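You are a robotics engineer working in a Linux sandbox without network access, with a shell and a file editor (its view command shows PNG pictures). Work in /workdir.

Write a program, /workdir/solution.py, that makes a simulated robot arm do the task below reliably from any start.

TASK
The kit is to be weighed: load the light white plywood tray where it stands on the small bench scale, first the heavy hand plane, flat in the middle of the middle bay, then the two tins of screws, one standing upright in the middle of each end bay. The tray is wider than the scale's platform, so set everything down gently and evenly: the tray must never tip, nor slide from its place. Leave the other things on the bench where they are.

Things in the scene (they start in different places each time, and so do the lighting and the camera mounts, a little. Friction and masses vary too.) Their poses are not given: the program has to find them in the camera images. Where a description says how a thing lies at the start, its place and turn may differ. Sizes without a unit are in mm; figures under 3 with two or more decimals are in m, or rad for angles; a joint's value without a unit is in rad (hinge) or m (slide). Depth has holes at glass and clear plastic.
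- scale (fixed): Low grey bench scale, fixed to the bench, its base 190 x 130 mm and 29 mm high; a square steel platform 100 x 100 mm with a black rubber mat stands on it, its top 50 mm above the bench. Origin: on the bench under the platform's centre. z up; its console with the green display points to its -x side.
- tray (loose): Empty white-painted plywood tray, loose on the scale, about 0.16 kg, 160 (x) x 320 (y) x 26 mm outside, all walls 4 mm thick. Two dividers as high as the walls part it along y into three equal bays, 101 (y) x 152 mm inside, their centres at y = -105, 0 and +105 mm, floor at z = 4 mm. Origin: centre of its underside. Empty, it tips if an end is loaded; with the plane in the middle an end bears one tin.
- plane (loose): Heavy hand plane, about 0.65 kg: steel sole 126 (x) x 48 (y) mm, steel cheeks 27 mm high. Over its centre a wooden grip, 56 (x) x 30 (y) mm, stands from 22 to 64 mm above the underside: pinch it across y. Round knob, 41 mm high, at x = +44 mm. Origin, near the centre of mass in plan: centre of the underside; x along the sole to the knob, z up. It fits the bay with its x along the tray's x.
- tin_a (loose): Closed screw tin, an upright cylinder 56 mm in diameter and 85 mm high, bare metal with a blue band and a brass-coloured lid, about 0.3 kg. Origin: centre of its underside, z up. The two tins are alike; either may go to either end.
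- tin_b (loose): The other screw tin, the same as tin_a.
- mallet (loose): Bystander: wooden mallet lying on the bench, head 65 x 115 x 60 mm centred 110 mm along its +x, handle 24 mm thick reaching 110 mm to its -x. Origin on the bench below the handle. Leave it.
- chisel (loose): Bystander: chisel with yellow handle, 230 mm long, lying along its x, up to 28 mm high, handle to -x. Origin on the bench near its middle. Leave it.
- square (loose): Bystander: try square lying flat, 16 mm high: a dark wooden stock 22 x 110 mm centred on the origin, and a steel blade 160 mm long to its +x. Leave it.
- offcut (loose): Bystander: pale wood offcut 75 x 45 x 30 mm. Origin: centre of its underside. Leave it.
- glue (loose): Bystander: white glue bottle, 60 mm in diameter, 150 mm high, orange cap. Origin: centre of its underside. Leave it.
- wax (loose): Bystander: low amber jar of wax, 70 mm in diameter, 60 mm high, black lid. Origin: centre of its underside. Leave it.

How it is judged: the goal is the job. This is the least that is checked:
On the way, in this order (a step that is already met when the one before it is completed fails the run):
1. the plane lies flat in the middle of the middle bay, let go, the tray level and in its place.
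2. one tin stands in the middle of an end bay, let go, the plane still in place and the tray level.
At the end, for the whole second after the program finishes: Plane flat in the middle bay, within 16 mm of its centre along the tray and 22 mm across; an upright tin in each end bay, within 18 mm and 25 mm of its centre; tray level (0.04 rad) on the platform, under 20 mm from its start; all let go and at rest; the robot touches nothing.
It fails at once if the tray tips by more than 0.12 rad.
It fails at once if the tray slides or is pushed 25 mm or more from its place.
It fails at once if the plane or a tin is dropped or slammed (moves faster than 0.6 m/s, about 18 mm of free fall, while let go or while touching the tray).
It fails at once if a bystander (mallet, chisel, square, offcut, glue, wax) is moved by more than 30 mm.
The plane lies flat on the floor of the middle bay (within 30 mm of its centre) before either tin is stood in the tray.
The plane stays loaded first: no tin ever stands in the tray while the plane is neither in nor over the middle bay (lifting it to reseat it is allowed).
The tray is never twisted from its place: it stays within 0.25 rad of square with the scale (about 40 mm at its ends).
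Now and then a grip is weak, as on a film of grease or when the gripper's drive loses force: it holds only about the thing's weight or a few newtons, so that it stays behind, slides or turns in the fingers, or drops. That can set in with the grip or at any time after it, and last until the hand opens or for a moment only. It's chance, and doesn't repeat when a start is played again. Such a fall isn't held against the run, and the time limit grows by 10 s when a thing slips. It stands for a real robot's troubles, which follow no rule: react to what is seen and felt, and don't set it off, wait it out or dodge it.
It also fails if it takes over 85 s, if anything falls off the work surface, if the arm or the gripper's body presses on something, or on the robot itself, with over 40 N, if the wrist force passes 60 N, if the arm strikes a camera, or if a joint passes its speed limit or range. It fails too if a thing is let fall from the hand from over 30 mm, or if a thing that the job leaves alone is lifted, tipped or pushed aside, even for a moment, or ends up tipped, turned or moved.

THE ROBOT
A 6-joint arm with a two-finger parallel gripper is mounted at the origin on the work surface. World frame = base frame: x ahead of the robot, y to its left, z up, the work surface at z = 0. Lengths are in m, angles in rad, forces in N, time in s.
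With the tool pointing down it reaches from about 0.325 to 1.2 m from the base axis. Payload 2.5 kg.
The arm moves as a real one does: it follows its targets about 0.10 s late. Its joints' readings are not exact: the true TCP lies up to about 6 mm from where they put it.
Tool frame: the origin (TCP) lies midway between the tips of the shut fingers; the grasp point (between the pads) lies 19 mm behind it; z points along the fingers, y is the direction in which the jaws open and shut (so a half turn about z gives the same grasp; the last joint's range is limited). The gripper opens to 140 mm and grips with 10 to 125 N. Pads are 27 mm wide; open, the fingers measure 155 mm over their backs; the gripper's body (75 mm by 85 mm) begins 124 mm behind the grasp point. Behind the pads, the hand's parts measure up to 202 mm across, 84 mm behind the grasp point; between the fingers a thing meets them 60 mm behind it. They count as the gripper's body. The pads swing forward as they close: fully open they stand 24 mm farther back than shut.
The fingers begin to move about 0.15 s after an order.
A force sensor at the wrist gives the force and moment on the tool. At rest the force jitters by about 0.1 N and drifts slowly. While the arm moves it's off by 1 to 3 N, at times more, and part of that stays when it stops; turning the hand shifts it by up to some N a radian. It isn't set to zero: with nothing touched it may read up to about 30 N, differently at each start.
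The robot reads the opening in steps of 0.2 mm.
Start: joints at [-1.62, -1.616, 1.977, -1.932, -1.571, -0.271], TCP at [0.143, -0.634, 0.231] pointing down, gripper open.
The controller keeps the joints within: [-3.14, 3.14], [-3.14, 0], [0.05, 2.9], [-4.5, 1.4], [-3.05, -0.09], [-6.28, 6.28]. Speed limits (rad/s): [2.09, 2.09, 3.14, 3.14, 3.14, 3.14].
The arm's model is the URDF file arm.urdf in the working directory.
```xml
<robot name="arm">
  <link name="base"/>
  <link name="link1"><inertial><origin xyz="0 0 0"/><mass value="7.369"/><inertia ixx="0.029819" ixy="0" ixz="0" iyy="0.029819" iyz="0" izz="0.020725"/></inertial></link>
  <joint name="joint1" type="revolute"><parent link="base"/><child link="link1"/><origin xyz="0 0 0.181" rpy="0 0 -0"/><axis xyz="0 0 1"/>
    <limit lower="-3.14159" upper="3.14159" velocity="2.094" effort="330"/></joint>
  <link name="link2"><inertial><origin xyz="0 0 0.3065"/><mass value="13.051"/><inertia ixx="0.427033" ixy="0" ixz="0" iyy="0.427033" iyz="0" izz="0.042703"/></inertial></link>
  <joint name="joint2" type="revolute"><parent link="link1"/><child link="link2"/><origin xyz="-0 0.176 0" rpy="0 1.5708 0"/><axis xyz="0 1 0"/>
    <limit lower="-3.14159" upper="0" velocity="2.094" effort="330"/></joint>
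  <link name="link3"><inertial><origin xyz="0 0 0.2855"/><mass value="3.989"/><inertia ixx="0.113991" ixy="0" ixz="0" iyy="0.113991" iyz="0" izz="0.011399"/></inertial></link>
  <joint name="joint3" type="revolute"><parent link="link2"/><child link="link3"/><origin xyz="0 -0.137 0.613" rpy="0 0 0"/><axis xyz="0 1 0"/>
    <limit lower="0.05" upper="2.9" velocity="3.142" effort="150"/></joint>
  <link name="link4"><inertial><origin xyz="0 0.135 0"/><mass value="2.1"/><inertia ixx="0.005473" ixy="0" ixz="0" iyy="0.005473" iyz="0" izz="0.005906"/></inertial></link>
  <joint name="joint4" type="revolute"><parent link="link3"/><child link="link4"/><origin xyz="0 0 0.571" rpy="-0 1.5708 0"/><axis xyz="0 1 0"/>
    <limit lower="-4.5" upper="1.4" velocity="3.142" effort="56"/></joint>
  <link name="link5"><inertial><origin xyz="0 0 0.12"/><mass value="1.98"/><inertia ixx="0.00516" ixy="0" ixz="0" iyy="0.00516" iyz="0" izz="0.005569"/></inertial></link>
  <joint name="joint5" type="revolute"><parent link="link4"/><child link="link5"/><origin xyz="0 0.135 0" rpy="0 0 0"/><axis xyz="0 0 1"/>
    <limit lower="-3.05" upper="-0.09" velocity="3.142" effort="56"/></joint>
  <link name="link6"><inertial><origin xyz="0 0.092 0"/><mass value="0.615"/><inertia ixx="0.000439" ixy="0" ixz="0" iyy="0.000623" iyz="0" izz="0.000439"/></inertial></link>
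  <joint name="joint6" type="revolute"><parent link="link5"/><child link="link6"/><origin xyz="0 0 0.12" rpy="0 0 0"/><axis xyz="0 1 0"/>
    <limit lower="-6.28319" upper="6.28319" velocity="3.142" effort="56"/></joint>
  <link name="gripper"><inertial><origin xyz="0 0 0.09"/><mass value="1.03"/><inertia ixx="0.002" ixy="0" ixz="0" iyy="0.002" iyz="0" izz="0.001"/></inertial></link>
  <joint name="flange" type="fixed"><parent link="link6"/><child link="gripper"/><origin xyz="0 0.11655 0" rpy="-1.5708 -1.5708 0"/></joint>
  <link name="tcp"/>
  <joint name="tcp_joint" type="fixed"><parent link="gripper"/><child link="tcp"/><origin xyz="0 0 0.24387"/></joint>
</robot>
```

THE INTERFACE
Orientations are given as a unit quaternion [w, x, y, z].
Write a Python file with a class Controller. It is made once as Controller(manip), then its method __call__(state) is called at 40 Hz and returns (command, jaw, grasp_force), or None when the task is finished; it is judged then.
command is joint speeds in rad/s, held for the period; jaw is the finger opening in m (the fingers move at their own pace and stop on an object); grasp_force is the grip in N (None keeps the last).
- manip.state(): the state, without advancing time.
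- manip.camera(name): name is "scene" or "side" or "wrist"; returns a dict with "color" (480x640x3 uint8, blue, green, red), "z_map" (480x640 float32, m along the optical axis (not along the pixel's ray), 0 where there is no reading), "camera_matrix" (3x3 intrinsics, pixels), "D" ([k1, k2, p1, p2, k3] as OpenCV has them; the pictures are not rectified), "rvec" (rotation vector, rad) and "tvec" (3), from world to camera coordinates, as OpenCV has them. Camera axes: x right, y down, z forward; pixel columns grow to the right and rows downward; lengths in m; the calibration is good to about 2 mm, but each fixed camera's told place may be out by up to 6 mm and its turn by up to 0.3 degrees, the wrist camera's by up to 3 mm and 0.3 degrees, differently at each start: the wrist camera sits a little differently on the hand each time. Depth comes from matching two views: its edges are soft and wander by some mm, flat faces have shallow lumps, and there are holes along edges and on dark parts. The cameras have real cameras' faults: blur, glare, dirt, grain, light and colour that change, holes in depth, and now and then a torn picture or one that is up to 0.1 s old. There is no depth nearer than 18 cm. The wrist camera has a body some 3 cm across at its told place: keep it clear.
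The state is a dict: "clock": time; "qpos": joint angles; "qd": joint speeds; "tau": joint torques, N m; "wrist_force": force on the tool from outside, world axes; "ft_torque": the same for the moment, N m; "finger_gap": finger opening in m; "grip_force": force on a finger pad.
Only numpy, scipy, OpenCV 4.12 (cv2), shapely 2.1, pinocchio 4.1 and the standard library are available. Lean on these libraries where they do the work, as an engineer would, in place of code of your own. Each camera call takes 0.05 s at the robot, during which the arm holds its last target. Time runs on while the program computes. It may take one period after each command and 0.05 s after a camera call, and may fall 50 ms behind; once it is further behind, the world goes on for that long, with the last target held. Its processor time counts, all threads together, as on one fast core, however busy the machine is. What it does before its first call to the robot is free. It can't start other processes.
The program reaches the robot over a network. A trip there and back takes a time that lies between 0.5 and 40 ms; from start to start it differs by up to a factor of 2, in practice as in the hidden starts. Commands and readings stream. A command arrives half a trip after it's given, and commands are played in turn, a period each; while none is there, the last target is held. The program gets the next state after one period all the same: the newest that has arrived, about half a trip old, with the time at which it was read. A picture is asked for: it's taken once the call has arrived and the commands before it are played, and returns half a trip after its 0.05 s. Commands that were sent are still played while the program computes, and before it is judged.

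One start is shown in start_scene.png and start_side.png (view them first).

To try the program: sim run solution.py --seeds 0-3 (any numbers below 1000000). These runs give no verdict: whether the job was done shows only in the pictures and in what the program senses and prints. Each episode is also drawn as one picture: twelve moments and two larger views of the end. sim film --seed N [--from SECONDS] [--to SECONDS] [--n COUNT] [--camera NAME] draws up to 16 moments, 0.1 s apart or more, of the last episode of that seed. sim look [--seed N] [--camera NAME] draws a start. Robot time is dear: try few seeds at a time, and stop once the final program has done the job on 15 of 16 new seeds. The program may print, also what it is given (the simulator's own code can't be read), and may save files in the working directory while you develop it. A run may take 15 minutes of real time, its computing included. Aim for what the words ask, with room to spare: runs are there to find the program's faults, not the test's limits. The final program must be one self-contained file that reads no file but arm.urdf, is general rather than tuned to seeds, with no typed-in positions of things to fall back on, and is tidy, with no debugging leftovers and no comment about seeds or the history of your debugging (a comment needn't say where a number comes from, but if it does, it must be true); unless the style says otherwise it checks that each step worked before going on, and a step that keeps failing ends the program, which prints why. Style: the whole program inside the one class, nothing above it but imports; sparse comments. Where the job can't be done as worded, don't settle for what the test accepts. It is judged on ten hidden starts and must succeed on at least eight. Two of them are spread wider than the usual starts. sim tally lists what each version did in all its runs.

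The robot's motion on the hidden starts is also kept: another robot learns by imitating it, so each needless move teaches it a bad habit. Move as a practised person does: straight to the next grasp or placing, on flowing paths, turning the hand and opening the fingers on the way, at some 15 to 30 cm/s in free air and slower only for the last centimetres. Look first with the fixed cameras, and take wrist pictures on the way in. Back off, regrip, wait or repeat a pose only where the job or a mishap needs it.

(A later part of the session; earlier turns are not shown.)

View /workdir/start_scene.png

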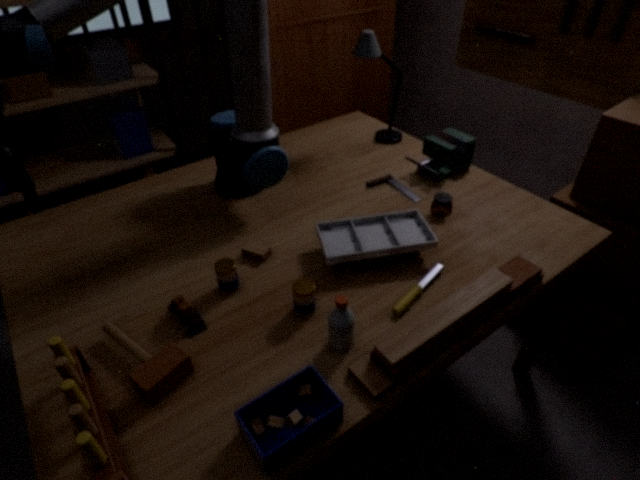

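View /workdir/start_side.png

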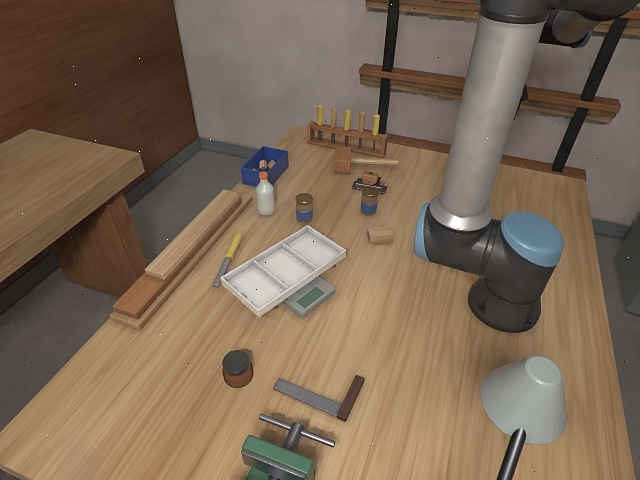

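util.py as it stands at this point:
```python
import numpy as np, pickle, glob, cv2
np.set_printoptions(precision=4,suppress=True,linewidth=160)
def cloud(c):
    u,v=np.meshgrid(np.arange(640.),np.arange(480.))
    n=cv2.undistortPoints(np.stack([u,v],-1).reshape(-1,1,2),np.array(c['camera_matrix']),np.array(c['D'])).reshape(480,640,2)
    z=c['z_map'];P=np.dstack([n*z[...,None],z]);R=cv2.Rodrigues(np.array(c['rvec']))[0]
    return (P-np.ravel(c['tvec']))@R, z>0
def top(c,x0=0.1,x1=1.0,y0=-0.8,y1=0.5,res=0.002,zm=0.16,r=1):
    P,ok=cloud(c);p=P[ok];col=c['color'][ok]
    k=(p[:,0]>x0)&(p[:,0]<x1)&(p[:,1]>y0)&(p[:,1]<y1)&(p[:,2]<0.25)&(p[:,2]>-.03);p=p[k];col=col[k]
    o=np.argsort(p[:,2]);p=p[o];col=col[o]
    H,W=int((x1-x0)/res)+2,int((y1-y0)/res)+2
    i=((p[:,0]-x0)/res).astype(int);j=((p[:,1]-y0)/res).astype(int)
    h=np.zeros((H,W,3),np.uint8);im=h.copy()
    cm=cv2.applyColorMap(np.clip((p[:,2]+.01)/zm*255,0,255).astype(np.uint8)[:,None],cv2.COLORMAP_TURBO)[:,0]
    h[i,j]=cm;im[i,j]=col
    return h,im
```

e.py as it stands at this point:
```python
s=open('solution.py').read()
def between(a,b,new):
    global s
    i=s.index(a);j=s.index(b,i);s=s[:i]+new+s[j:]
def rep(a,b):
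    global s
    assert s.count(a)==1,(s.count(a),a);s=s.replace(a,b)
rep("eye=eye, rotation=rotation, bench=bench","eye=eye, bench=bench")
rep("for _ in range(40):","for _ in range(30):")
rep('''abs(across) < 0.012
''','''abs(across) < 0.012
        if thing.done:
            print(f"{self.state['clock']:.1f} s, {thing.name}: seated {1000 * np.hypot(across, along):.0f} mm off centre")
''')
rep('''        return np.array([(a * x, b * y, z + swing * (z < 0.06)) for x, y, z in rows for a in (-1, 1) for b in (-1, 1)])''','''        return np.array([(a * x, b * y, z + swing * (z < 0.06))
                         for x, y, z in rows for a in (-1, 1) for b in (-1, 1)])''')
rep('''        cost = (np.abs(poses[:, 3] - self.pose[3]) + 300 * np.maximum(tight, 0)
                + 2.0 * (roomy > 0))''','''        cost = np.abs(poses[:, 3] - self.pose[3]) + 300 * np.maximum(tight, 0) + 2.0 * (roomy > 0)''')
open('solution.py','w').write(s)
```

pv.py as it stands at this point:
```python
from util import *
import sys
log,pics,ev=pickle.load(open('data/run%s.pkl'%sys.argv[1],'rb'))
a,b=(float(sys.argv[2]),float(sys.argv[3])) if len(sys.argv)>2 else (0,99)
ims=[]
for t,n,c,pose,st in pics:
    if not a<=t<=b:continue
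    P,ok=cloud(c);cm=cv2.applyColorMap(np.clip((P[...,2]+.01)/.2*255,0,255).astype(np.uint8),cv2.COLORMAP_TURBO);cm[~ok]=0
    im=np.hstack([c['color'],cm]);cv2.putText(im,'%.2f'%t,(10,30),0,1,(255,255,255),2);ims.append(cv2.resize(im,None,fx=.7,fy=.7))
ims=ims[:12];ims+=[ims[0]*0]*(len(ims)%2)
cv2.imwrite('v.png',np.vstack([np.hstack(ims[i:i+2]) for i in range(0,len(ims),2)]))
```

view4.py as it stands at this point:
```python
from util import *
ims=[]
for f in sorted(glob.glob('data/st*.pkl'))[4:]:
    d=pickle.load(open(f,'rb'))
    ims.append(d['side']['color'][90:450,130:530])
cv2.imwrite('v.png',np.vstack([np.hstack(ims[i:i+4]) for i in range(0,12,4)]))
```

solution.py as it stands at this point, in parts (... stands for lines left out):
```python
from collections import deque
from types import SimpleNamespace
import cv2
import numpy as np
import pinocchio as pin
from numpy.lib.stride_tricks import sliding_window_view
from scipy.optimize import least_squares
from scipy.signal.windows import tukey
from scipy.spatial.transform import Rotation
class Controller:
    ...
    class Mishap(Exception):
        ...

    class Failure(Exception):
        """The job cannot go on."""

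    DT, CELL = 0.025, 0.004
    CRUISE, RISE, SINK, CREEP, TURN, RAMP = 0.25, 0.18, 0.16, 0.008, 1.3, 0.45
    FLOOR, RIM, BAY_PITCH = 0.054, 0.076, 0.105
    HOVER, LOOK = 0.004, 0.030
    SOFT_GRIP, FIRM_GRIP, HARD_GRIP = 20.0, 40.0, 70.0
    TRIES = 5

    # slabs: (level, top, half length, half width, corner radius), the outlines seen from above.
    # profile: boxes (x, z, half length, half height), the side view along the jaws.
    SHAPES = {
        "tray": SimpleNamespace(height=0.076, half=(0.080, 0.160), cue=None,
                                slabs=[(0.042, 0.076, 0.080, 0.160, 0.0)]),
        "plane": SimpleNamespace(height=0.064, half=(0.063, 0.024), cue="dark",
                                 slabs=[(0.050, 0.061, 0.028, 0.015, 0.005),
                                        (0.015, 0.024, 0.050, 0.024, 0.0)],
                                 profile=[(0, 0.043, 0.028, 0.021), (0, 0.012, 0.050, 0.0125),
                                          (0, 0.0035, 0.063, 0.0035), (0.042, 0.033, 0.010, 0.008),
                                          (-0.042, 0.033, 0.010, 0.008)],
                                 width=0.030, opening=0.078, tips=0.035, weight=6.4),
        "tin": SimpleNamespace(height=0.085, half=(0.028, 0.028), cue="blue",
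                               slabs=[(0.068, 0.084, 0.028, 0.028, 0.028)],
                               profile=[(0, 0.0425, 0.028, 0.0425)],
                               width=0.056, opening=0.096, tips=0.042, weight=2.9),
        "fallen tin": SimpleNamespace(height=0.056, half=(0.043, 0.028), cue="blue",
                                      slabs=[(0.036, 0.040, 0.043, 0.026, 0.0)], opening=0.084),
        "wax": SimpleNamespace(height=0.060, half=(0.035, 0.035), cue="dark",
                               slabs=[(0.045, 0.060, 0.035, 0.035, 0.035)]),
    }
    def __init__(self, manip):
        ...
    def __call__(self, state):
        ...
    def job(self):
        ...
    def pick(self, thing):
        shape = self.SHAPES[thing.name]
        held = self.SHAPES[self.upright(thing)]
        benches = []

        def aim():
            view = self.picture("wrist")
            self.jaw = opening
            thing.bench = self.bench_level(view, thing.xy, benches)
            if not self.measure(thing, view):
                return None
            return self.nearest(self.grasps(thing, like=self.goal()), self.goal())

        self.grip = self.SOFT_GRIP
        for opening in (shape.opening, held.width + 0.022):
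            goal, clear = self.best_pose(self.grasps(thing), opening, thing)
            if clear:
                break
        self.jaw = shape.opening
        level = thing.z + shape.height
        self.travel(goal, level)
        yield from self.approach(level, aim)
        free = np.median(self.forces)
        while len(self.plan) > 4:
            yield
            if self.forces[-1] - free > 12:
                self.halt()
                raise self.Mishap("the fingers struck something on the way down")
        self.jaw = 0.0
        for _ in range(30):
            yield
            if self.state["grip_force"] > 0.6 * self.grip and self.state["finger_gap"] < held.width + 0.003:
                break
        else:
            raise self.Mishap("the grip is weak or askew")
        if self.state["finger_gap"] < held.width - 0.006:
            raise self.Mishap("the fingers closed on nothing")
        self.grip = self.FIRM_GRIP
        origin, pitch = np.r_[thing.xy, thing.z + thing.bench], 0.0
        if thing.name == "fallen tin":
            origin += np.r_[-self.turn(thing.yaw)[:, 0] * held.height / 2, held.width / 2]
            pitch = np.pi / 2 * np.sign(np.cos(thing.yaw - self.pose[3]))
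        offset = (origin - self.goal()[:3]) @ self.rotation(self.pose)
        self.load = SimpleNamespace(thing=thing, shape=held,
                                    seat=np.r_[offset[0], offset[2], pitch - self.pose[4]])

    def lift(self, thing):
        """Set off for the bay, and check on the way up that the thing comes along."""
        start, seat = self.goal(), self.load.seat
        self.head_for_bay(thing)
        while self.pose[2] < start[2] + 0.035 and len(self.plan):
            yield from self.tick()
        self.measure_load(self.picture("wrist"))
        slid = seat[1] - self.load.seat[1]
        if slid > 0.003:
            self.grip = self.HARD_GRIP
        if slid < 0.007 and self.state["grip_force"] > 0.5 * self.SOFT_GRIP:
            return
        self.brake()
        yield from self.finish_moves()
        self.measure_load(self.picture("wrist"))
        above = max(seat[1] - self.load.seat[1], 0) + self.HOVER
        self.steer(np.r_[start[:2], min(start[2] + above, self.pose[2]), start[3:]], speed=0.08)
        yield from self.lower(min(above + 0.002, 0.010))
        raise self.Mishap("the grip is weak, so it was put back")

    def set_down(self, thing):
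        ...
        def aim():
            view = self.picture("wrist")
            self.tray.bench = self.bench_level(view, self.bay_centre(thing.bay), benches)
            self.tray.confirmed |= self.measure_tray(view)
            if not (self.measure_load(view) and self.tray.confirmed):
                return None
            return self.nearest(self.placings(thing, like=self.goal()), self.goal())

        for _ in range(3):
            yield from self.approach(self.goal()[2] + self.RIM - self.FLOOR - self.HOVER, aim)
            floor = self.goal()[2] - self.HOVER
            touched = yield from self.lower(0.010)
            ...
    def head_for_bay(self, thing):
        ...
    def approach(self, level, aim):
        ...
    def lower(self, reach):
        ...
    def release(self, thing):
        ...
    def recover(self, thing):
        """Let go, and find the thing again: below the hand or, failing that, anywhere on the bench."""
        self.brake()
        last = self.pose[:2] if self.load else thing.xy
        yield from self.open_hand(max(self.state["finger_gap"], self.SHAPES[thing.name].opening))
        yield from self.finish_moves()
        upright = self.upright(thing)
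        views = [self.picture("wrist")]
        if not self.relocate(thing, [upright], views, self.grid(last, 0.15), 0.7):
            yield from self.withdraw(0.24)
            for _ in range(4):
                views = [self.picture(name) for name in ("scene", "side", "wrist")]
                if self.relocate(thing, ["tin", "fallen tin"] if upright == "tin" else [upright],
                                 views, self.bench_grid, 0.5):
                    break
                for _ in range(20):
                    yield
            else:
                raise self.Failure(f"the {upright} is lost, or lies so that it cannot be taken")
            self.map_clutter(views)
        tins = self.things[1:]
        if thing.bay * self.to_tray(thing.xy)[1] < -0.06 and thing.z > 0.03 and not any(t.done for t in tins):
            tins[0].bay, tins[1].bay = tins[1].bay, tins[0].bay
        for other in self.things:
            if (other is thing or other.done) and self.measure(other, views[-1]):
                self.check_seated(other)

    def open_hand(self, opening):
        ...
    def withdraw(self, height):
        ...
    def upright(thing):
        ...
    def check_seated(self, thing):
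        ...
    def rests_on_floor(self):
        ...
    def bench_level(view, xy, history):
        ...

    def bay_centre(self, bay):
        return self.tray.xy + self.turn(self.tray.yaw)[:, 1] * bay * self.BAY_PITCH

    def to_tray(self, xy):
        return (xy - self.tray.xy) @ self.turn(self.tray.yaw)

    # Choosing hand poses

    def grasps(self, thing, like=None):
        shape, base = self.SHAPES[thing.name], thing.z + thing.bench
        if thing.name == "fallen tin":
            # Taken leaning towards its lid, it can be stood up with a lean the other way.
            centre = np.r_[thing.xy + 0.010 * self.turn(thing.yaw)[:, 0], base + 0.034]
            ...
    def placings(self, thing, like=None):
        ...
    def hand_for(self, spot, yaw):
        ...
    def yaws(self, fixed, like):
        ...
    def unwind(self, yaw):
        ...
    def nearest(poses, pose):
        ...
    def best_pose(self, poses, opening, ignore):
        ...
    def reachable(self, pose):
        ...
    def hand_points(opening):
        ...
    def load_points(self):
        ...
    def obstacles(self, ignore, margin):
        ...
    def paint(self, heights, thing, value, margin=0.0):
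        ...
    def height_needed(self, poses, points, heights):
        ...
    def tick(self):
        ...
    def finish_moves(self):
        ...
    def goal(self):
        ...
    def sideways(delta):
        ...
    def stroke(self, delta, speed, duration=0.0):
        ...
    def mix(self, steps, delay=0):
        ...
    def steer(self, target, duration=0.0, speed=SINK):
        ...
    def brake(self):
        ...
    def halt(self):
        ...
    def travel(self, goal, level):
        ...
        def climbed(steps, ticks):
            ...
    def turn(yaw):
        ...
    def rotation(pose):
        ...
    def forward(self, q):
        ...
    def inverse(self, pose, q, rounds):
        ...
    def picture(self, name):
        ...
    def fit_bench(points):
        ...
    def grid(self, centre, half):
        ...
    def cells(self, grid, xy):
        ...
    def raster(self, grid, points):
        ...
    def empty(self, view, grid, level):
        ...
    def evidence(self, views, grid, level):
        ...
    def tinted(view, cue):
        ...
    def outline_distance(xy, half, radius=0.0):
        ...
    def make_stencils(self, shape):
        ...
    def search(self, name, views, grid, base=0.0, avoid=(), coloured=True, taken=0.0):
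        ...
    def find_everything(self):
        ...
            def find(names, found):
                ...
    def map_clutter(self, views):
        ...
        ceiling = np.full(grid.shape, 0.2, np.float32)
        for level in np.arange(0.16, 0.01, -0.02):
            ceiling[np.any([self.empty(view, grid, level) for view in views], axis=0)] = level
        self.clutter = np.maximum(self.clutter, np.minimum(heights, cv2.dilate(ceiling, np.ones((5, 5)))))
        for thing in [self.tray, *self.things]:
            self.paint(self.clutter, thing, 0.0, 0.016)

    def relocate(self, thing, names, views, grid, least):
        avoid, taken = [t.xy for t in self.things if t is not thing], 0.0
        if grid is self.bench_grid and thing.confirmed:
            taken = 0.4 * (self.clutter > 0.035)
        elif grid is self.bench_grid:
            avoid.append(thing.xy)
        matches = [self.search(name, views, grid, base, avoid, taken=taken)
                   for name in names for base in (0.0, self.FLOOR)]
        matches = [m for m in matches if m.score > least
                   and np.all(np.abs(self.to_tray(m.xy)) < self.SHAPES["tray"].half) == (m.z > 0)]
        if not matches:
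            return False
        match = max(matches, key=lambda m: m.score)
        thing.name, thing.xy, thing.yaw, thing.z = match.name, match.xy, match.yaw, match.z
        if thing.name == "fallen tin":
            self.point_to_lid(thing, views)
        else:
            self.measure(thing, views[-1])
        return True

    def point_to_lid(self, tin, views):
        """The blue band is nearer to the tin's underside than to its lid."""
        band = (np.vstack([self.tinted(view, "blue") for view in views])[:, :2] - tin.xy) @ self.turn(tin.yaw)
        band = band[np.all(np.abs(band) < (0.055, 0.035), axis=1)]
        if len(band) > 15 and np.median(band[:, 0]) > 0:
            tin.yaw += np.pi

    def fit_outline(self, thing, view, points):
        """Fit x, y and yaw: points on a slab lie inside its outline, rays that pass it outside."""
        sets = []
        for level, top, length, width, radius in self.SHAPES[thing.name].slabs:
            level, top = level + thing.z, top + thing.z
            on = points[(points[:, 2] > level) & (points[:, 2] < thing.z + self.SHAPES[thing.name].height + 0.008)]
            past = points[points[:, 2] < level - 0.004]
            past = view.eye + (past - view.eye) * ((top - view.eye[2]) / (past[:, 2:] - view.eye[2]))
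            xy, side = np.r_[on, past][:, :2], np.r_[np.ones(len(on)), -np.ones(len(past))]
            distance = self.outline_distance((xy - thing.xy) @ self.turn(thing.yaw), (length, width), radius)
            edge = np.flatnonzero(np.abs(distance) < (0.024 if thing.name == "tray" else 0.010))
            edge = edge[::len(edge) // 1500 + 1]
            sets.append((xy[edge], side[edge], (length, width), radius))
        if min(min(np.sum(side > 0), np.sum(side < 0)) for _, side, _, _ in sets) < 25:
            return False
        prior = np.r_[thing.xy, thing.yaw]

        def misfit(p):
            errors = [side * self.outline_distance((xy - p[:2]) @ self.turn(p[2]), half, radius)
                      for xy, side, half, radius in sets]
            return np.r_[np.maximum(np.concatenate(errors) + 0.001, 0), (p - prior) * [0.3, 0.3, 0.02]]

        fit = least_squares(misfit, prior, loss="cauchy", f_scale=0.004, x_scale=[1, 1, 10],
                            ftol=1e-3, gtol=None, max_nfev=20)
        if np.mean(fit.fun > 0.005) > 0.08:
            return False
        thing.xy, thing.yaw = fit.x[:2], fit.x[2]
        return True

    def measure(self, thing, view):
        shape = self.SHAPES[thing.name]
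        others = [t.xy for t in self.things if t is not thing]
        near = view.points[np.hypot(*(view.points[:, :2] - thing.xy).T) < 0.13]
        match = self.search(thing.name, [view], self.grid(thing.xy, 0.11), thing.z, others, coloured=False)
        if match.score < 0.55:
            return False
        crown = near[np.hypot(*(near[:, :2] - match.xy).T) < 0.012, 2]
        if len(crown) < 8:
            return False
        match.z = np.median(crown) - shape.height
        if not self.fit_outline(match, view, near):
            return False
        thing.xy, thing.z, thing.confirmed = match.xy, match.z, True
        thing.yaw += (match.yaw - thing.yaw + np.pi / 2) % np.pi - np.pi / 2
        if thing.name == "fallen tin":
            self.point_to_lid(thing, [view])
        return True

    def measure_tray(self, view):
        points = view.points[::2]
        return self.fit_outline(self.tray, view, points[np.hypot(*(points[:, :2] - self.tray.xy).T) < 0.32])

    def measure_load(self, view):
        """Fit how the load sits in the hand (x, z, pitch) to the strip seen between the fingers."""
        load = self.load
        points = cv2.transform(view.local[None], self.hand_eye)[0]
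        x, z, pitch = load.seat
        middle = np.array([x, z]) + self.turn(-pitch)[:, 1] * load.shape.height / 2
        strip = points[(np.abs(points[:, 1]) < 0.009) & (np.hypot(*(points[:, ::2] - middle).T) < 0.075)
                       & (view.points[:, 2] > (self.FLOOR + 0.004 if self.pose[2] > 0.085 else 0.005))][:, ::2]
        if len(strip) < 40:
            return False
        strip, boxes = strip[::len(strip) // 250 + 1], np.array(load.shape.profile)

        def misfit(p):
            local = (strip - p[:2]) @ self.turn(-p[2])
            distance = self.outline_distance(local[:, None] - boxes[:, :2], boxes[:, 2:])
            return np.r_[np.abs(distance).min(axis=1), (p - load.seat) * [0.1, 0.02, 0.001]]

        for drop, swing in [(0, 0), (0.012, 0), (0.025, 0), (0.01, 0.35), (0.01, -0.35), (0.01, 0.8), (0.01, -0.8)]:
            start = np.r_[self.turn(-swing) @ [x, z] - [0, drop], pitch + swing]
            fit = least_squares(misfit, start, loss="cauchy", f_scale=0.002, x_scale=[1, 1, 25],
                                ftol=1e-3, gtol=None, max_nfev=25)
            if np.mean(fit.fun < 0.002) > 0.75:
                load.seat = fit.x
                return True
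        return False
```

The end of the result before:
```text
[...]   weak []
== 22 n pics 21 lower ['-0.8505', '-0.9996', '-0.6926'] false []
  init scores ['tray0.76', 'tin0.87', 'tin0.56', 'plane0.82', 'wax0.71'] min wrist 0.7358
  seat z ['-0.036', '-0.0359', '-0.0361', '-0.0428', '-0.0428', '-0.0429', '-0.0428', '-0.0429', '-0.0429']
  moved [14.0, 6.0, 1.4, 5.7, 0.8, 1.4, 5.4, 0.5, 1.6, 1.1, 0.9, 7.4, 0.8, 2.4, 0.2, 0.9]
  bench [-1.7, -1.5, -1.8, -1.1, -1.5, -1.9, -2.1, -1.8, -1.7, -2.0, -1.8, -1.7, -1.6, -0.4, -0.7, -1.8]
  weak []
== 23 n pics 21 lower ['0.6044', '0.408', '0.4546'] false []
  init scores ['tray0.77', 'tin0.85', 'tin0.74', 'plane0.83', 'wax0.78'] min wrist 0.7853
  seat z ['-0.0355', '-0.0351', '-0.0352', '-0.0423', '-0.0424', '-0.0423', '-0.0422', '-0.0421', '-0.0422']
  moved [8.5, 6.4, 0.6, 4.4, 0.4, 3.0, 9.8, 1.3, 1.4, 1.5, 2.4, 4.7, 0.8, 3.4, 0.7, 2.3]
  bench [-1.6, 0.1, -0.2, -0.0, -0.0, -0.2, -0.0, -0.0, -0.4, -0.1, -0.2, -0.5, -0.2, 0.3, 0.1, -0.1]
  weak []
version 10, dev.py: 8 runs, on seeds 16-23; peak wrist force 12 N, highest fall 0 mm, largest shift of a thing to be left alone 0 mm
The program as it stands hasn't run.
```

```bash
cd /workdir; sed -n '/^11/,/^17/p' data/ev21.txt | cut -c1-100; python3 pv.py 21 11.5 15.6; cp v.png v2.png; cat > t4.py <<'E'
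from util import *
import sys,time,glob
from solution import Controller
ims=[]
for s in sys.argv[1:]:
    log,pics,ev=pickle.load(open('data/run%s.pkl'%s,'rb'))
    d={n:c for t,n,c,p,q in pics[:3]}
    class M:
        def state(s):return pics[0][4]
        def camera(s,n):return d[n]
    c=Controller(M());c.find_everything();vs=[c.picture('scene'),c.picture('side')]
    m=c.search('tray',vs,c.bench_grid);print(s,m.xy,m.yaw,m.score,c.tray.xy,c.tray.yaw,[e for e in ev if 'tray True' in e][2][:40],[(t.xy,t.score) for t in c.things])
    a=d['scene']['color'].astype(float)
    ims.append(np.hstack([np.uint8(np.clip(a/a.mean()*80,0,255)),d['side']['color']]+[cv2.resize(cv2.cvtColor(np.uint8(c.evidence(vs,c.bench_grid,l)*127+127)[30:270,80:370],cv2.COLOR_GRAY2BGR),(380,480)) for l in (.037,.063)]))
cv2.imwrite('v.png',np.vstack(ims))
E
python3 t4.py 16 22 19
```

View /workdir/v2.png

View /workdir/v.png

```text
11.82 load True [-0.001  -0.0516  0.0079]
12.15 load True [-0.0003 -0.052  -0.0028]
13.50 LOWER True 0.5978
13.90   search tin [ 0.6483 -0.268 ] base 0.0 score 0.5481
13.90   search tin [ 0.7963 -0.22  ] base 0.054 score 0.0648
15.55   search tin [ 0.648 -0.272] base 0.0 score 0.9667
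15.55   search tin [0.152 0.18 ] base 0.054 score 0.3016
15.55   search fallen tin [0.588 0.472] base 0.0 score 0.4919
15.55   search fallen tin [ 0.652 -0.264] base 0.054 score 0.4241
15.55   search tin [ 0.65  -0.266] base 0.0 score 0.9759
15.55 measure tin True [ 0.6495 -0.2695] moved [1.5281 2.5436] yaw 0.0 z 0.0008 bench -0.0043
15.55   search plane [0.7842 0.3036] base 0.055 score 0.3
15.55 measure plane False [0.6782 0.2016] moved [0. 0.] yaw -0.1477 z 0.055 bench -0.0012
15.55   search tin [ 0.6515 -0.2675] base 0.0008 score 0.9657
15.55 measure tin True [ 0.6495 -0.2695] moved [ 0.0043 -0.0052] yaw -0.0 z 0.0008 bench -0.0043
15.55 SEATED tin False [-42.1498 575.7492] 0.0008
15.55   search tin [ 0.6475 -0.2675] base 0.0008 score 0.9685
15.55 measure tin True [ 0.6497 -0.2699] moved [ 0.1537 -0.4795] yaw 0.0 z 0.0009 bench -0.0043
17.07   search tin [ 0.6477 -0.2679] base 0.0009 score 0.8639
16 [0.688 0.028] 2.6179938779914944 0.6351047 [0.6827 0.0516] 2.645882549982925 6.10 tray True [0.6761 0.0525] moved [-0 [(array([ 0.384, -0.256]), np.float32(0.7996581)), (array([ 0.624, -0.312]), np.float32(0.7911385)), (array([ 0.528, -0.28 ]), np.float32(0.83438164))]
22 [0.592 0.24 ] 0.10471975511965978 0.7671662 [0.5912 0.226 ] 0.05124899206978242 6.62 tray True [0.5895 0.2322] moved [-0 [(array([ 0.548, -0.18 ]), np.float32(0.8213365)), (array([ 0.344, -0.352]), np.float32(0.62154233)), (array([ 0.592, -0.332]), np.float32(0.8768366))]
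19 [0.624 0.124] 0.0 0.7399908 [0.6188 0.1325] -0.062455856812026624 6.83 tray True [0.6048 0.1388] moved [-0 [(array([ 0.616, -0.288]), np.float32(0.67111695)), (array([ 0.48, -0.2 ]), np.float32(0.7212503)), (array([ 0.372, -0.392]), np.float32(0.77346176))]
```

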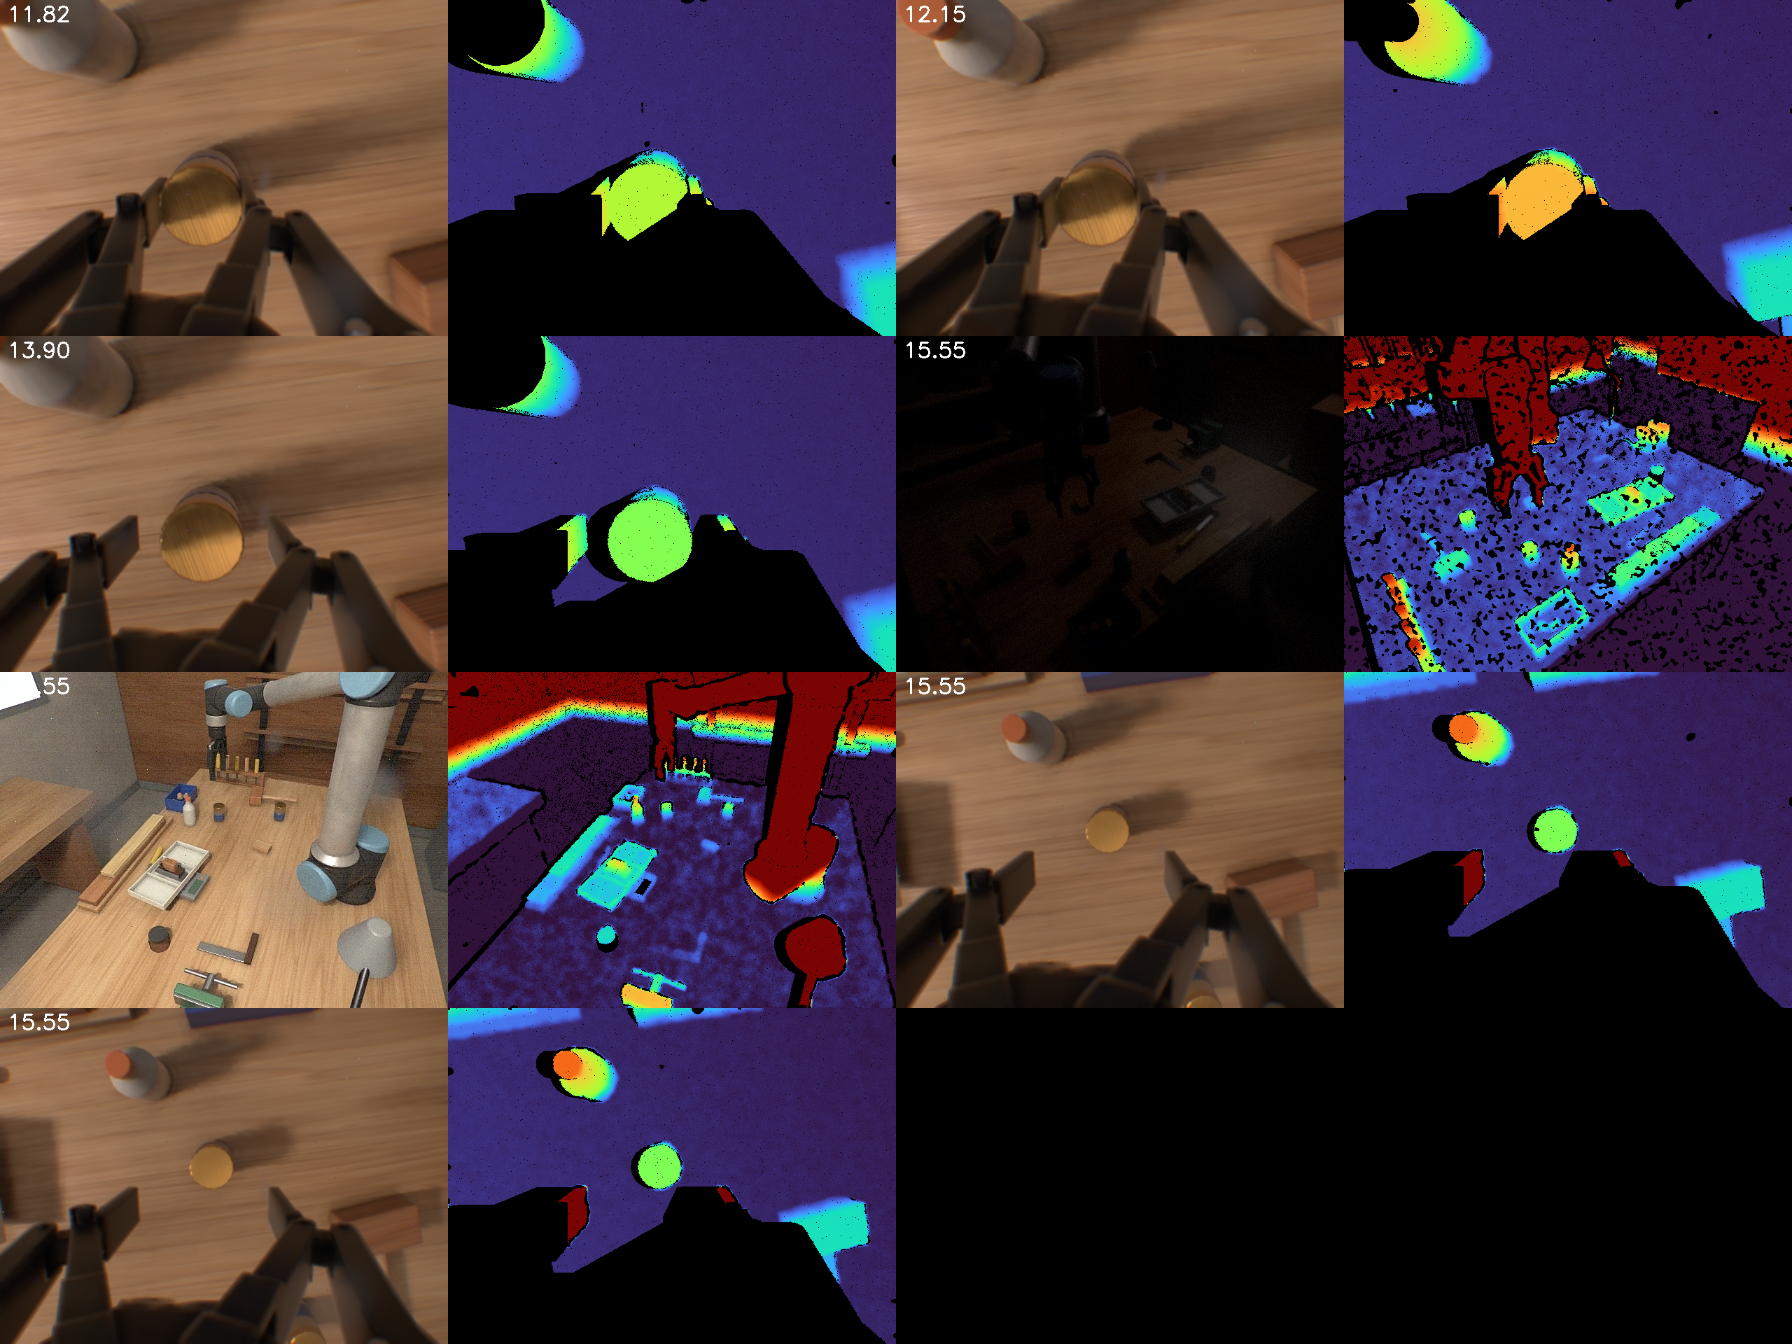

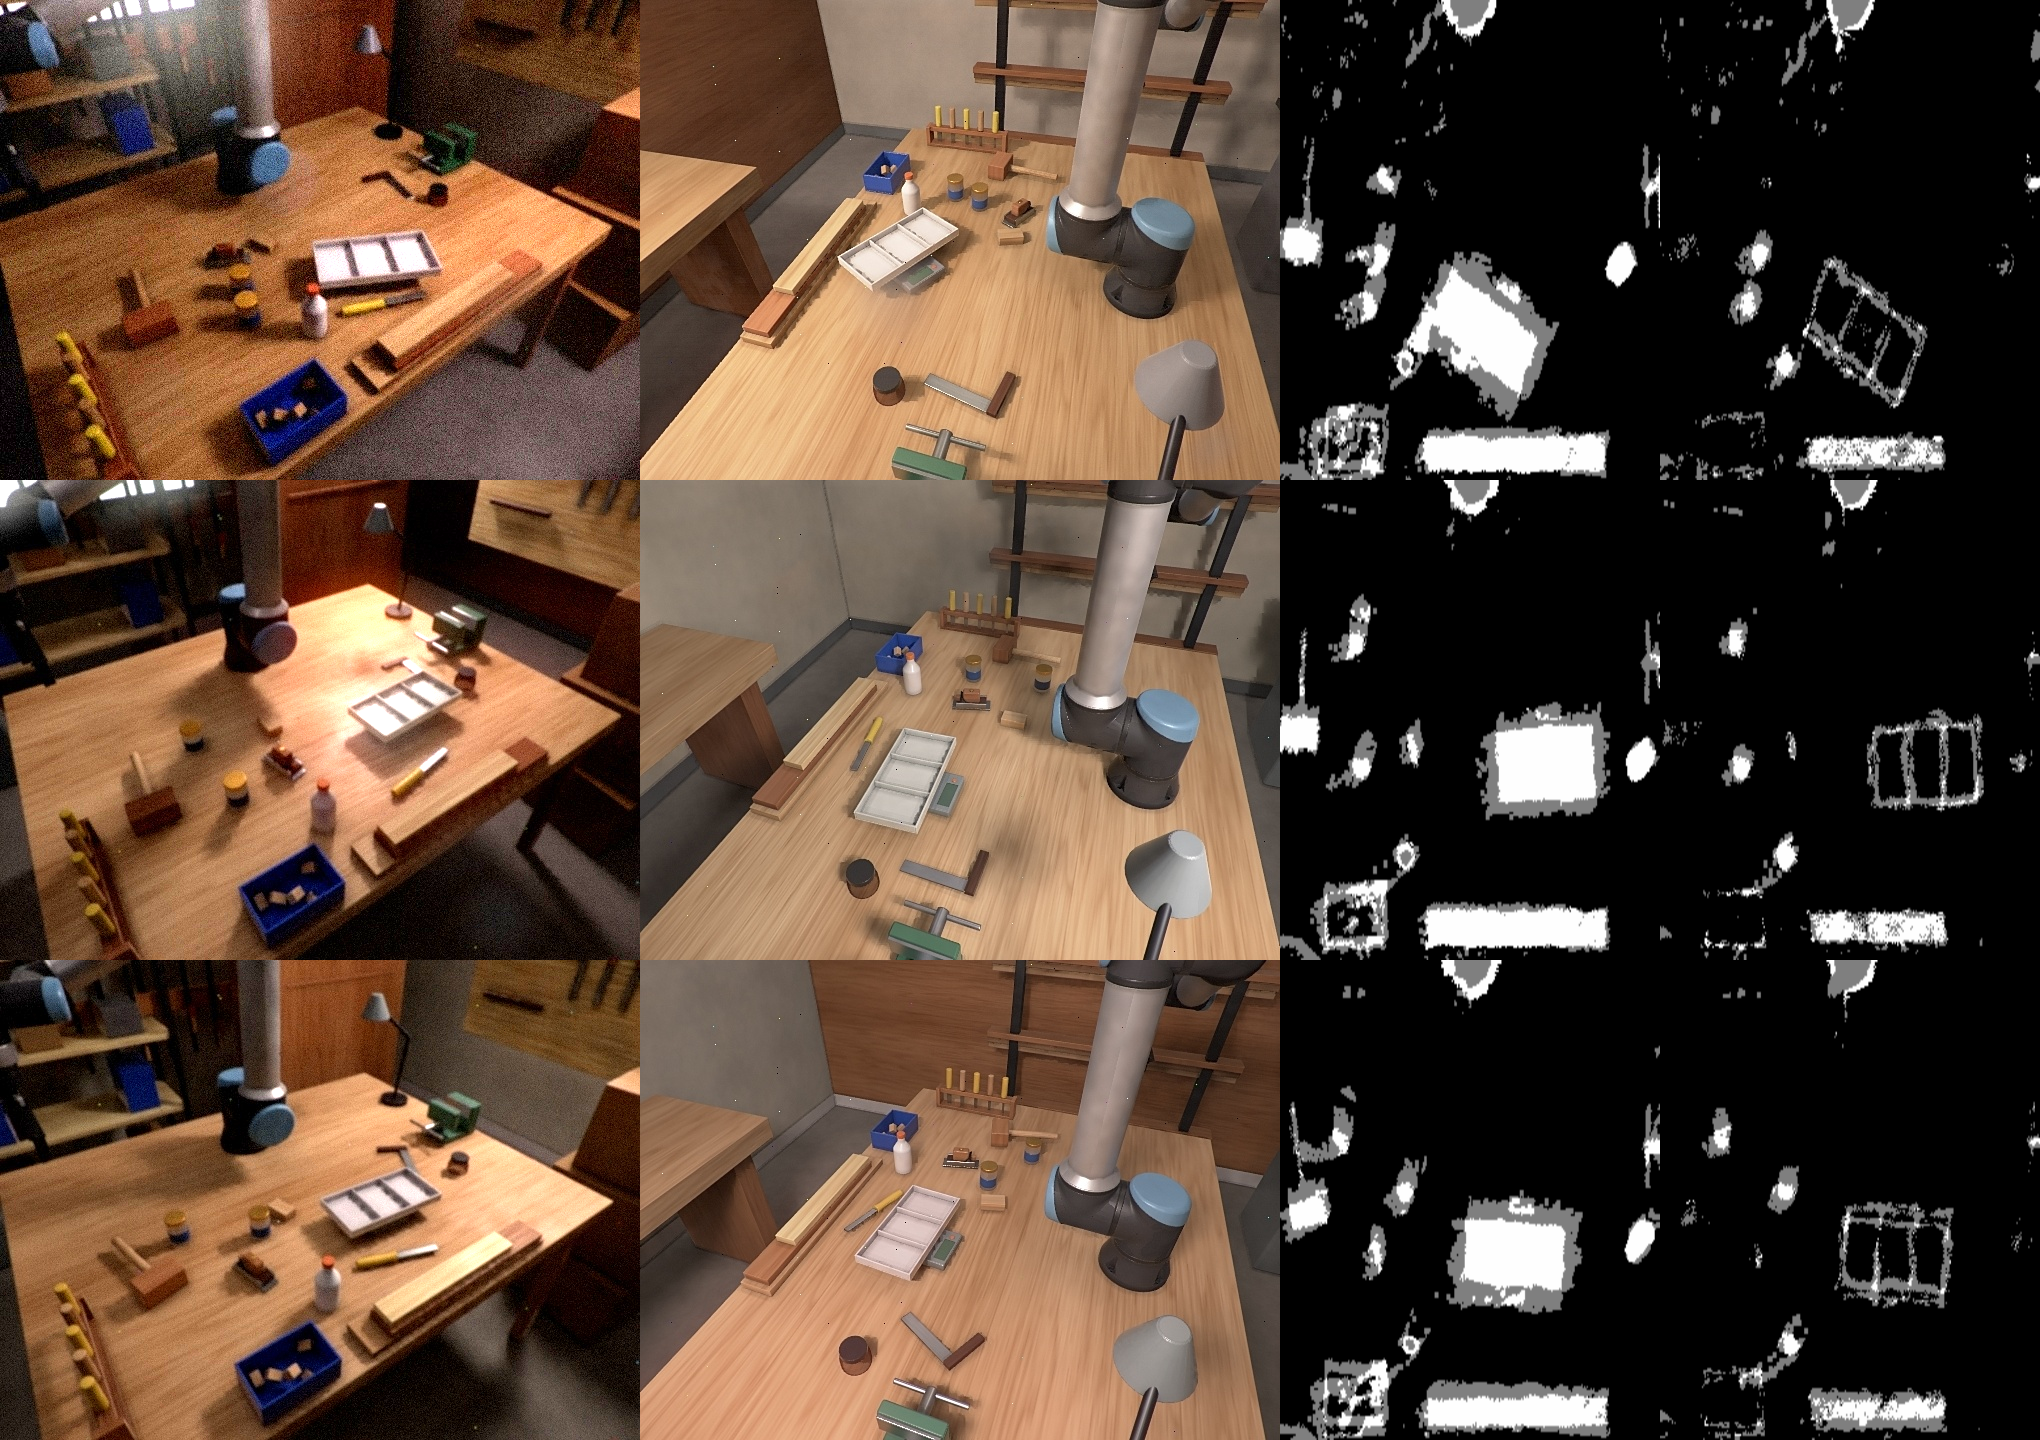

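```bash
cd /workdir; cat ed2.py - > e.py <<'E'
rep("HOVER, LOOK = 0.004","HOVER, LOOK = 0.005")
rep("self.lower(0.010)","self.lower(0.011)")
rep("min(above + 0.002, 0.010)","min(above + 0.002, 0.011)")
rep('''        self.jaw = shape.opening
        level = thing.z + shape.height
        self.travel(goal, level)
        yield from self.approach(level, aim)
''','''        level = thing.z + shape.height
        if self.pose[2] < level and self.sideways(goal - self.pose) < 0.008:
            self.steer(goal)  # the fingers are still around it
        else:
            self.jaw = shape.opening
            self.travel(goal, level)
            yield from self.approach(level, aim)
''')
rep('''        if not self.relocate(thing, [upright], views, self.grid(last, 0.15), 0.7):''','''        if not self.find_below(thing, last, views[0]):''')
rep('''                if self.relocate(thing, ["tin", "fallen tin"] if upright == "tin" else [upright],
                                 views, self.bench_grid, 0.5):''','''                if self.find_again(thing, views):''')
rep('''        upright = self.upright(thing)
        views =''','''        views =''')
rep("the {upright} is lost","the {thing.name} is lost")
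between("    def relocate(","    def point_to_lid",'''    def find_below(self, thing, xy, view):
        for base in (0.0, self.FLOOR):
            trial = SimpleNamespace(name=self.upright(thing), xy=xy, z=base, yaw=0.0)
            if self.measure(trial, view, thing) and self.over_tray(trial.xy) == (base > 0):
                vars(thing).update(vars(trial))
                return True
        return False

    def find_again(self, thing, views):
        # A thing that was seen from close by has not gone where something else stands;
        # one that was not is not where it seemed to be.
        avoid = [t.xy for t in self.things if t is not thing or not t.confirmed]
        taken = 0.4 * (self.clutter > 0.035) * thing.confirmed
        matches = [self.search(name, views, self.bench_grid, base, avoid, taken=taken)
                   for name in (["plane"] if thing.name == "plane" else ["tin", "fallen tin"])
                   for base in (0.0, self.FLOOR)]
        matches = [m for m in matches if m.score > 0.5 and self.over_tray(m.xy) == (m.z > 0)]
        if not matches:
            return False
        match = max(matches, key=lambda m: m.score)
        thing.name, thing.xy, thing.yaw, thing.z = match.name, match.xy, match.yaw, match.z
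        if thing.name == "fallen tin":
            self.point_to_lid(thing, views)
        return True

''')
rep('''    def measure(self, thing, view):
        shape = self.SHAPES[thing.name]
        others = [t.xy for t in self.things if t is not thing]''','''    def measure(self, thing, view, same=None):
        """Update a thing's pose from a wrist picture, if it shows near its last place."""
        shape = self.SHAPES[thing.name]
        others = [t.xy for t in self.things if t is not thing and t is not same]''')
rep("np.hypot(*(view.points[:, :2] - thing.xy).T) < 0.13]","np.hypot(*(view.points[:, :2] - thing.xy).T) < 0.15]")
rep('''    # Choosing hand poses''','''    def over_tray(self, xy):
        return np.all(np.abs(self.to_tray(xy)) < self.SHAPES["tray"].half)

    # Choosing hand poses''')
rep('''        if np.mean(fit.fun > 0.005) > 0.08:
            return False
        thing.xy, thing.yaw = fit.x[:2], fit.x[2]
        return True
''','''        thing.xy, thing.yaw = fit.x[:2], fit.x[2]
        return bool(np.mean(fit.fun > 0.005) < 0.08)
''')
between('''        return self.fit_outline(self.tray''','''    def measure_load''','''        points = points[np.hypot(*(points[:, :2] - self.tray.xy).T) < 0.32]
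        trial = SimpleNamespace(**vars(self.tray))
        for _ in range(4):
            before = trial.xy
            good = self.fit_outline(trial, view, points)
            if np.linalg.norm(trial.xy - before) < 0.01:
                break
        if good:
            self.tray.xy, self.tray.yaw = trial.xy, trial.yaw
        return good

''')
open('solution.py','w').write(s)
E
python3 e.py; sed -i 's/def measure(s,t,v):/def measure(s,t,v,*k):/; s/super().measure(t,v)/super().measure(t,v,*k)/' wrap.txt
cat > t5.py <<'E'
from util import *
import sys,time,glob,re
from solution import Controller
D={}
for f in sorted(glob.glob('data/st*.pkl')): D[int(f[7:10])]=pickle.load(open(f,'rb'))
for s in range(16,24):
    log,pics,ev=pickle.load(open('data/run%s.pkl'%s,'rb'));D[s]={n:c for t,n,c,p,q in pics[:3]};D[s]['state']=pics[0][4]
if len(sys.argv)>1: Controller.SHAPES['tin'].slabs=eval(sys.argv[1])
R=[]
for s,d in D.items():
    class M:
        def state(s):return d['state']
        def camera(s,n):return d[n]
    c=Controller(M());c.find_everything();vs=[c.picture('scene'),c.picture('side')];av=[t.xy for t in c.things]+[c.tray.xy]
    nt=c.search('tin',vs,c.bench_grid,avoid=av);ntr=c.search('tray',vs,c.bench_grid,avoid=[c.tray.xy+[a,b] for a in np.arange(-.2,.21,.05) for b in np.arange(-.2,.21,.05)])
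    R.append([s,c.tray.score,ntr.score,c.things[1].score,nt.score,c.things[0].score])
R=np.array(R);print(R.T.round(2));print('tin margin',np.sort(R[:,3]-R[:,4])[:6])
E
export OMP_NUM_THREADS=1; python3 t5.py & python3 t5.py "[(0.068,0.084,.028,.028,.028),(0.04,0.084,.028,.028,.028)]" > o2.txt & python3 t5.py "[(0.074,0.084,.028,.028,.028)]" > o3.txt; wait; cat o2.txt o3.txt
```

```text
[[ 0.    1.    2.    3.    4.    5.    6.    7.    8.    9.   10.   11.   12.   13.   14.   15.   16.   17.   18.   19.   20.   21.   22.   23.  ]
 [ 0.77  0.79  0.75  0.74  0.74  0.76  0.79  0.7   0.81  0.79  0.76  0.72  0.84  0.73  0.78  0.73  0.64  0.76  0.76  0.74  0.71  0.76  0.77  0.78]
 [ 0.41  0.42  0.41  0.41  0.41  0.4   0.4   0.44  0.43  0.39  0.43  0.42  0.4   0.42  0.39  0.42  0.34  0.42  0.44  0.42  0.42  0.41  0.41  0.41]
 [ 0.8   0.82  0.8   0.82  0.7   0.83  0.66  0.79  0.89  0.62  0.86  0.82  0.92  0.82  0.81  0.7   0.79  0.64  0.83  0.72  0.8   0.86  0.62  0.74]
 [ 0.42  0.47  0.42  0.44  0.42  0.44  0.38  0.57  0.36  0.38  0.41  0.45  0.36  0.44  0.34  0.4   0.4   0.43  0.49  0.45  0.61  0.6   0.41  0.52]
 [ 0.83  0.87  0.8   0.84  0.9   0.78  0.77  0.85  0.73  0.86  0.73  0.8   0.83  0.81  0.84  0.78  0.8   0.82  0.84  0.67  0.87  0.83  0.82  0.84]]
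tin margin [0.1889 0.2072 0.2112 0.2182 0.2264 0.24  ]
[[ 0.    1.    2.    3.    4.    5.    6.    7.    8.    9.   10.   11.   12.   13.   14.   15.   16.   17.   18.   19.   20.   21.   22.   23.  ]
 [ 0.77  0.79  0.75  0.74  0.74  0.76  0.79  0.7   0.81  0.79  0.76  0.72  0.84  0.73  0.78  0.73  0.64  0.76  0.76  0.74  0.71  0.76  0.77  0.78]
 [ 0.41  0.42  0.41  0.41  0.41  0.4   0.4   0.44  0.43  0.39  0.43  0.42  0.4   0.42  0.39  0.42  0.34  0.42  0.44  0.42  0.42  0.41  0.41  0.41]
 [ 0.8   0.85  0.71  0.82  0.63  0.87  0.64  0.79  0.87  0.5   0.85  0.79  0.92  0.83  0.71  0.74  0.7   0.51  0.84  0.74  0.82  0.84  0.62  0.79]
 [ 0.39  0.37  0.39  0.38  0.37  0.43  0.34  0.42  0.39  0.28  0.4   0.39  0.34  0.35  0.41  0.42  0.44  0.35  0.36  0.51  0.44  0.41  0.4   0.35]
 [ 0.83  0.87  0.8   0.84  0.9   0.78  0.77  0.85  0.73  0.86  0.73  0.8   0.83  0.81  0.84  0.78  0.8   0.82  0.84  0.67  0.87  0.83  0.82  0.84]]
tin margin [0.1583 0.2194 0.2195 0.2316 0.2596 0.2647]
[[ 0.    1.    2.    3.    4.    5.    6.    7.    8.    9.   10.   11.   12.   13.   14.   15.   16.   17.   18.   19.   20.   21.   22.   23.  ]
 [ 0.77  0.79  0.75  0.74  0.74  0.76  0.79  0.7   0.81  0.79  0.76  0.72  0.84  0.73  0.78  0.73  0.64  0.76  0.76  0.74  0.71  0.76  0.77  0.78]
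 [ 0.41  0.42  0.41  0.41  0.41  0.4   0.4   0.44  0.43  0.39  0.43  0.42  0.4   0.42  0.39  0.42  0.34  0.42  0.44  0.42  0.42  0.41  0.41  0.41]
 [ 0.82  0.86  0.87  0.84  0.81  0.87  0.68  0.83  0.91  0.76  0.89  0.83  0.94  0.87  0.81  0.85  0.8   0.69  0.93  0.74  0.8   0.92  0.63  0.81]
 [ 0.42  0.34  0.37  0.26  0.37  0.4   0.28  0.49  0.35  0.42  0.34  0.36  0.38  0.3   0.3   0.4   0.34  0.37  0.34  0.37  0.54  0.38  0.4   0.38]
 [ 0.83  0.87  0.8   0.84  0.9   0.78  0.77  0.85  0.73  0.86  0.73  0.8   0.83  0.81  0.84  0.78  0.8   0.82  0.84  0.67  0.87  0.83  0.82  0.84]]
tin margin [0.2338 0.2601 0.314  0.3369 0.3442 0.3652]
```

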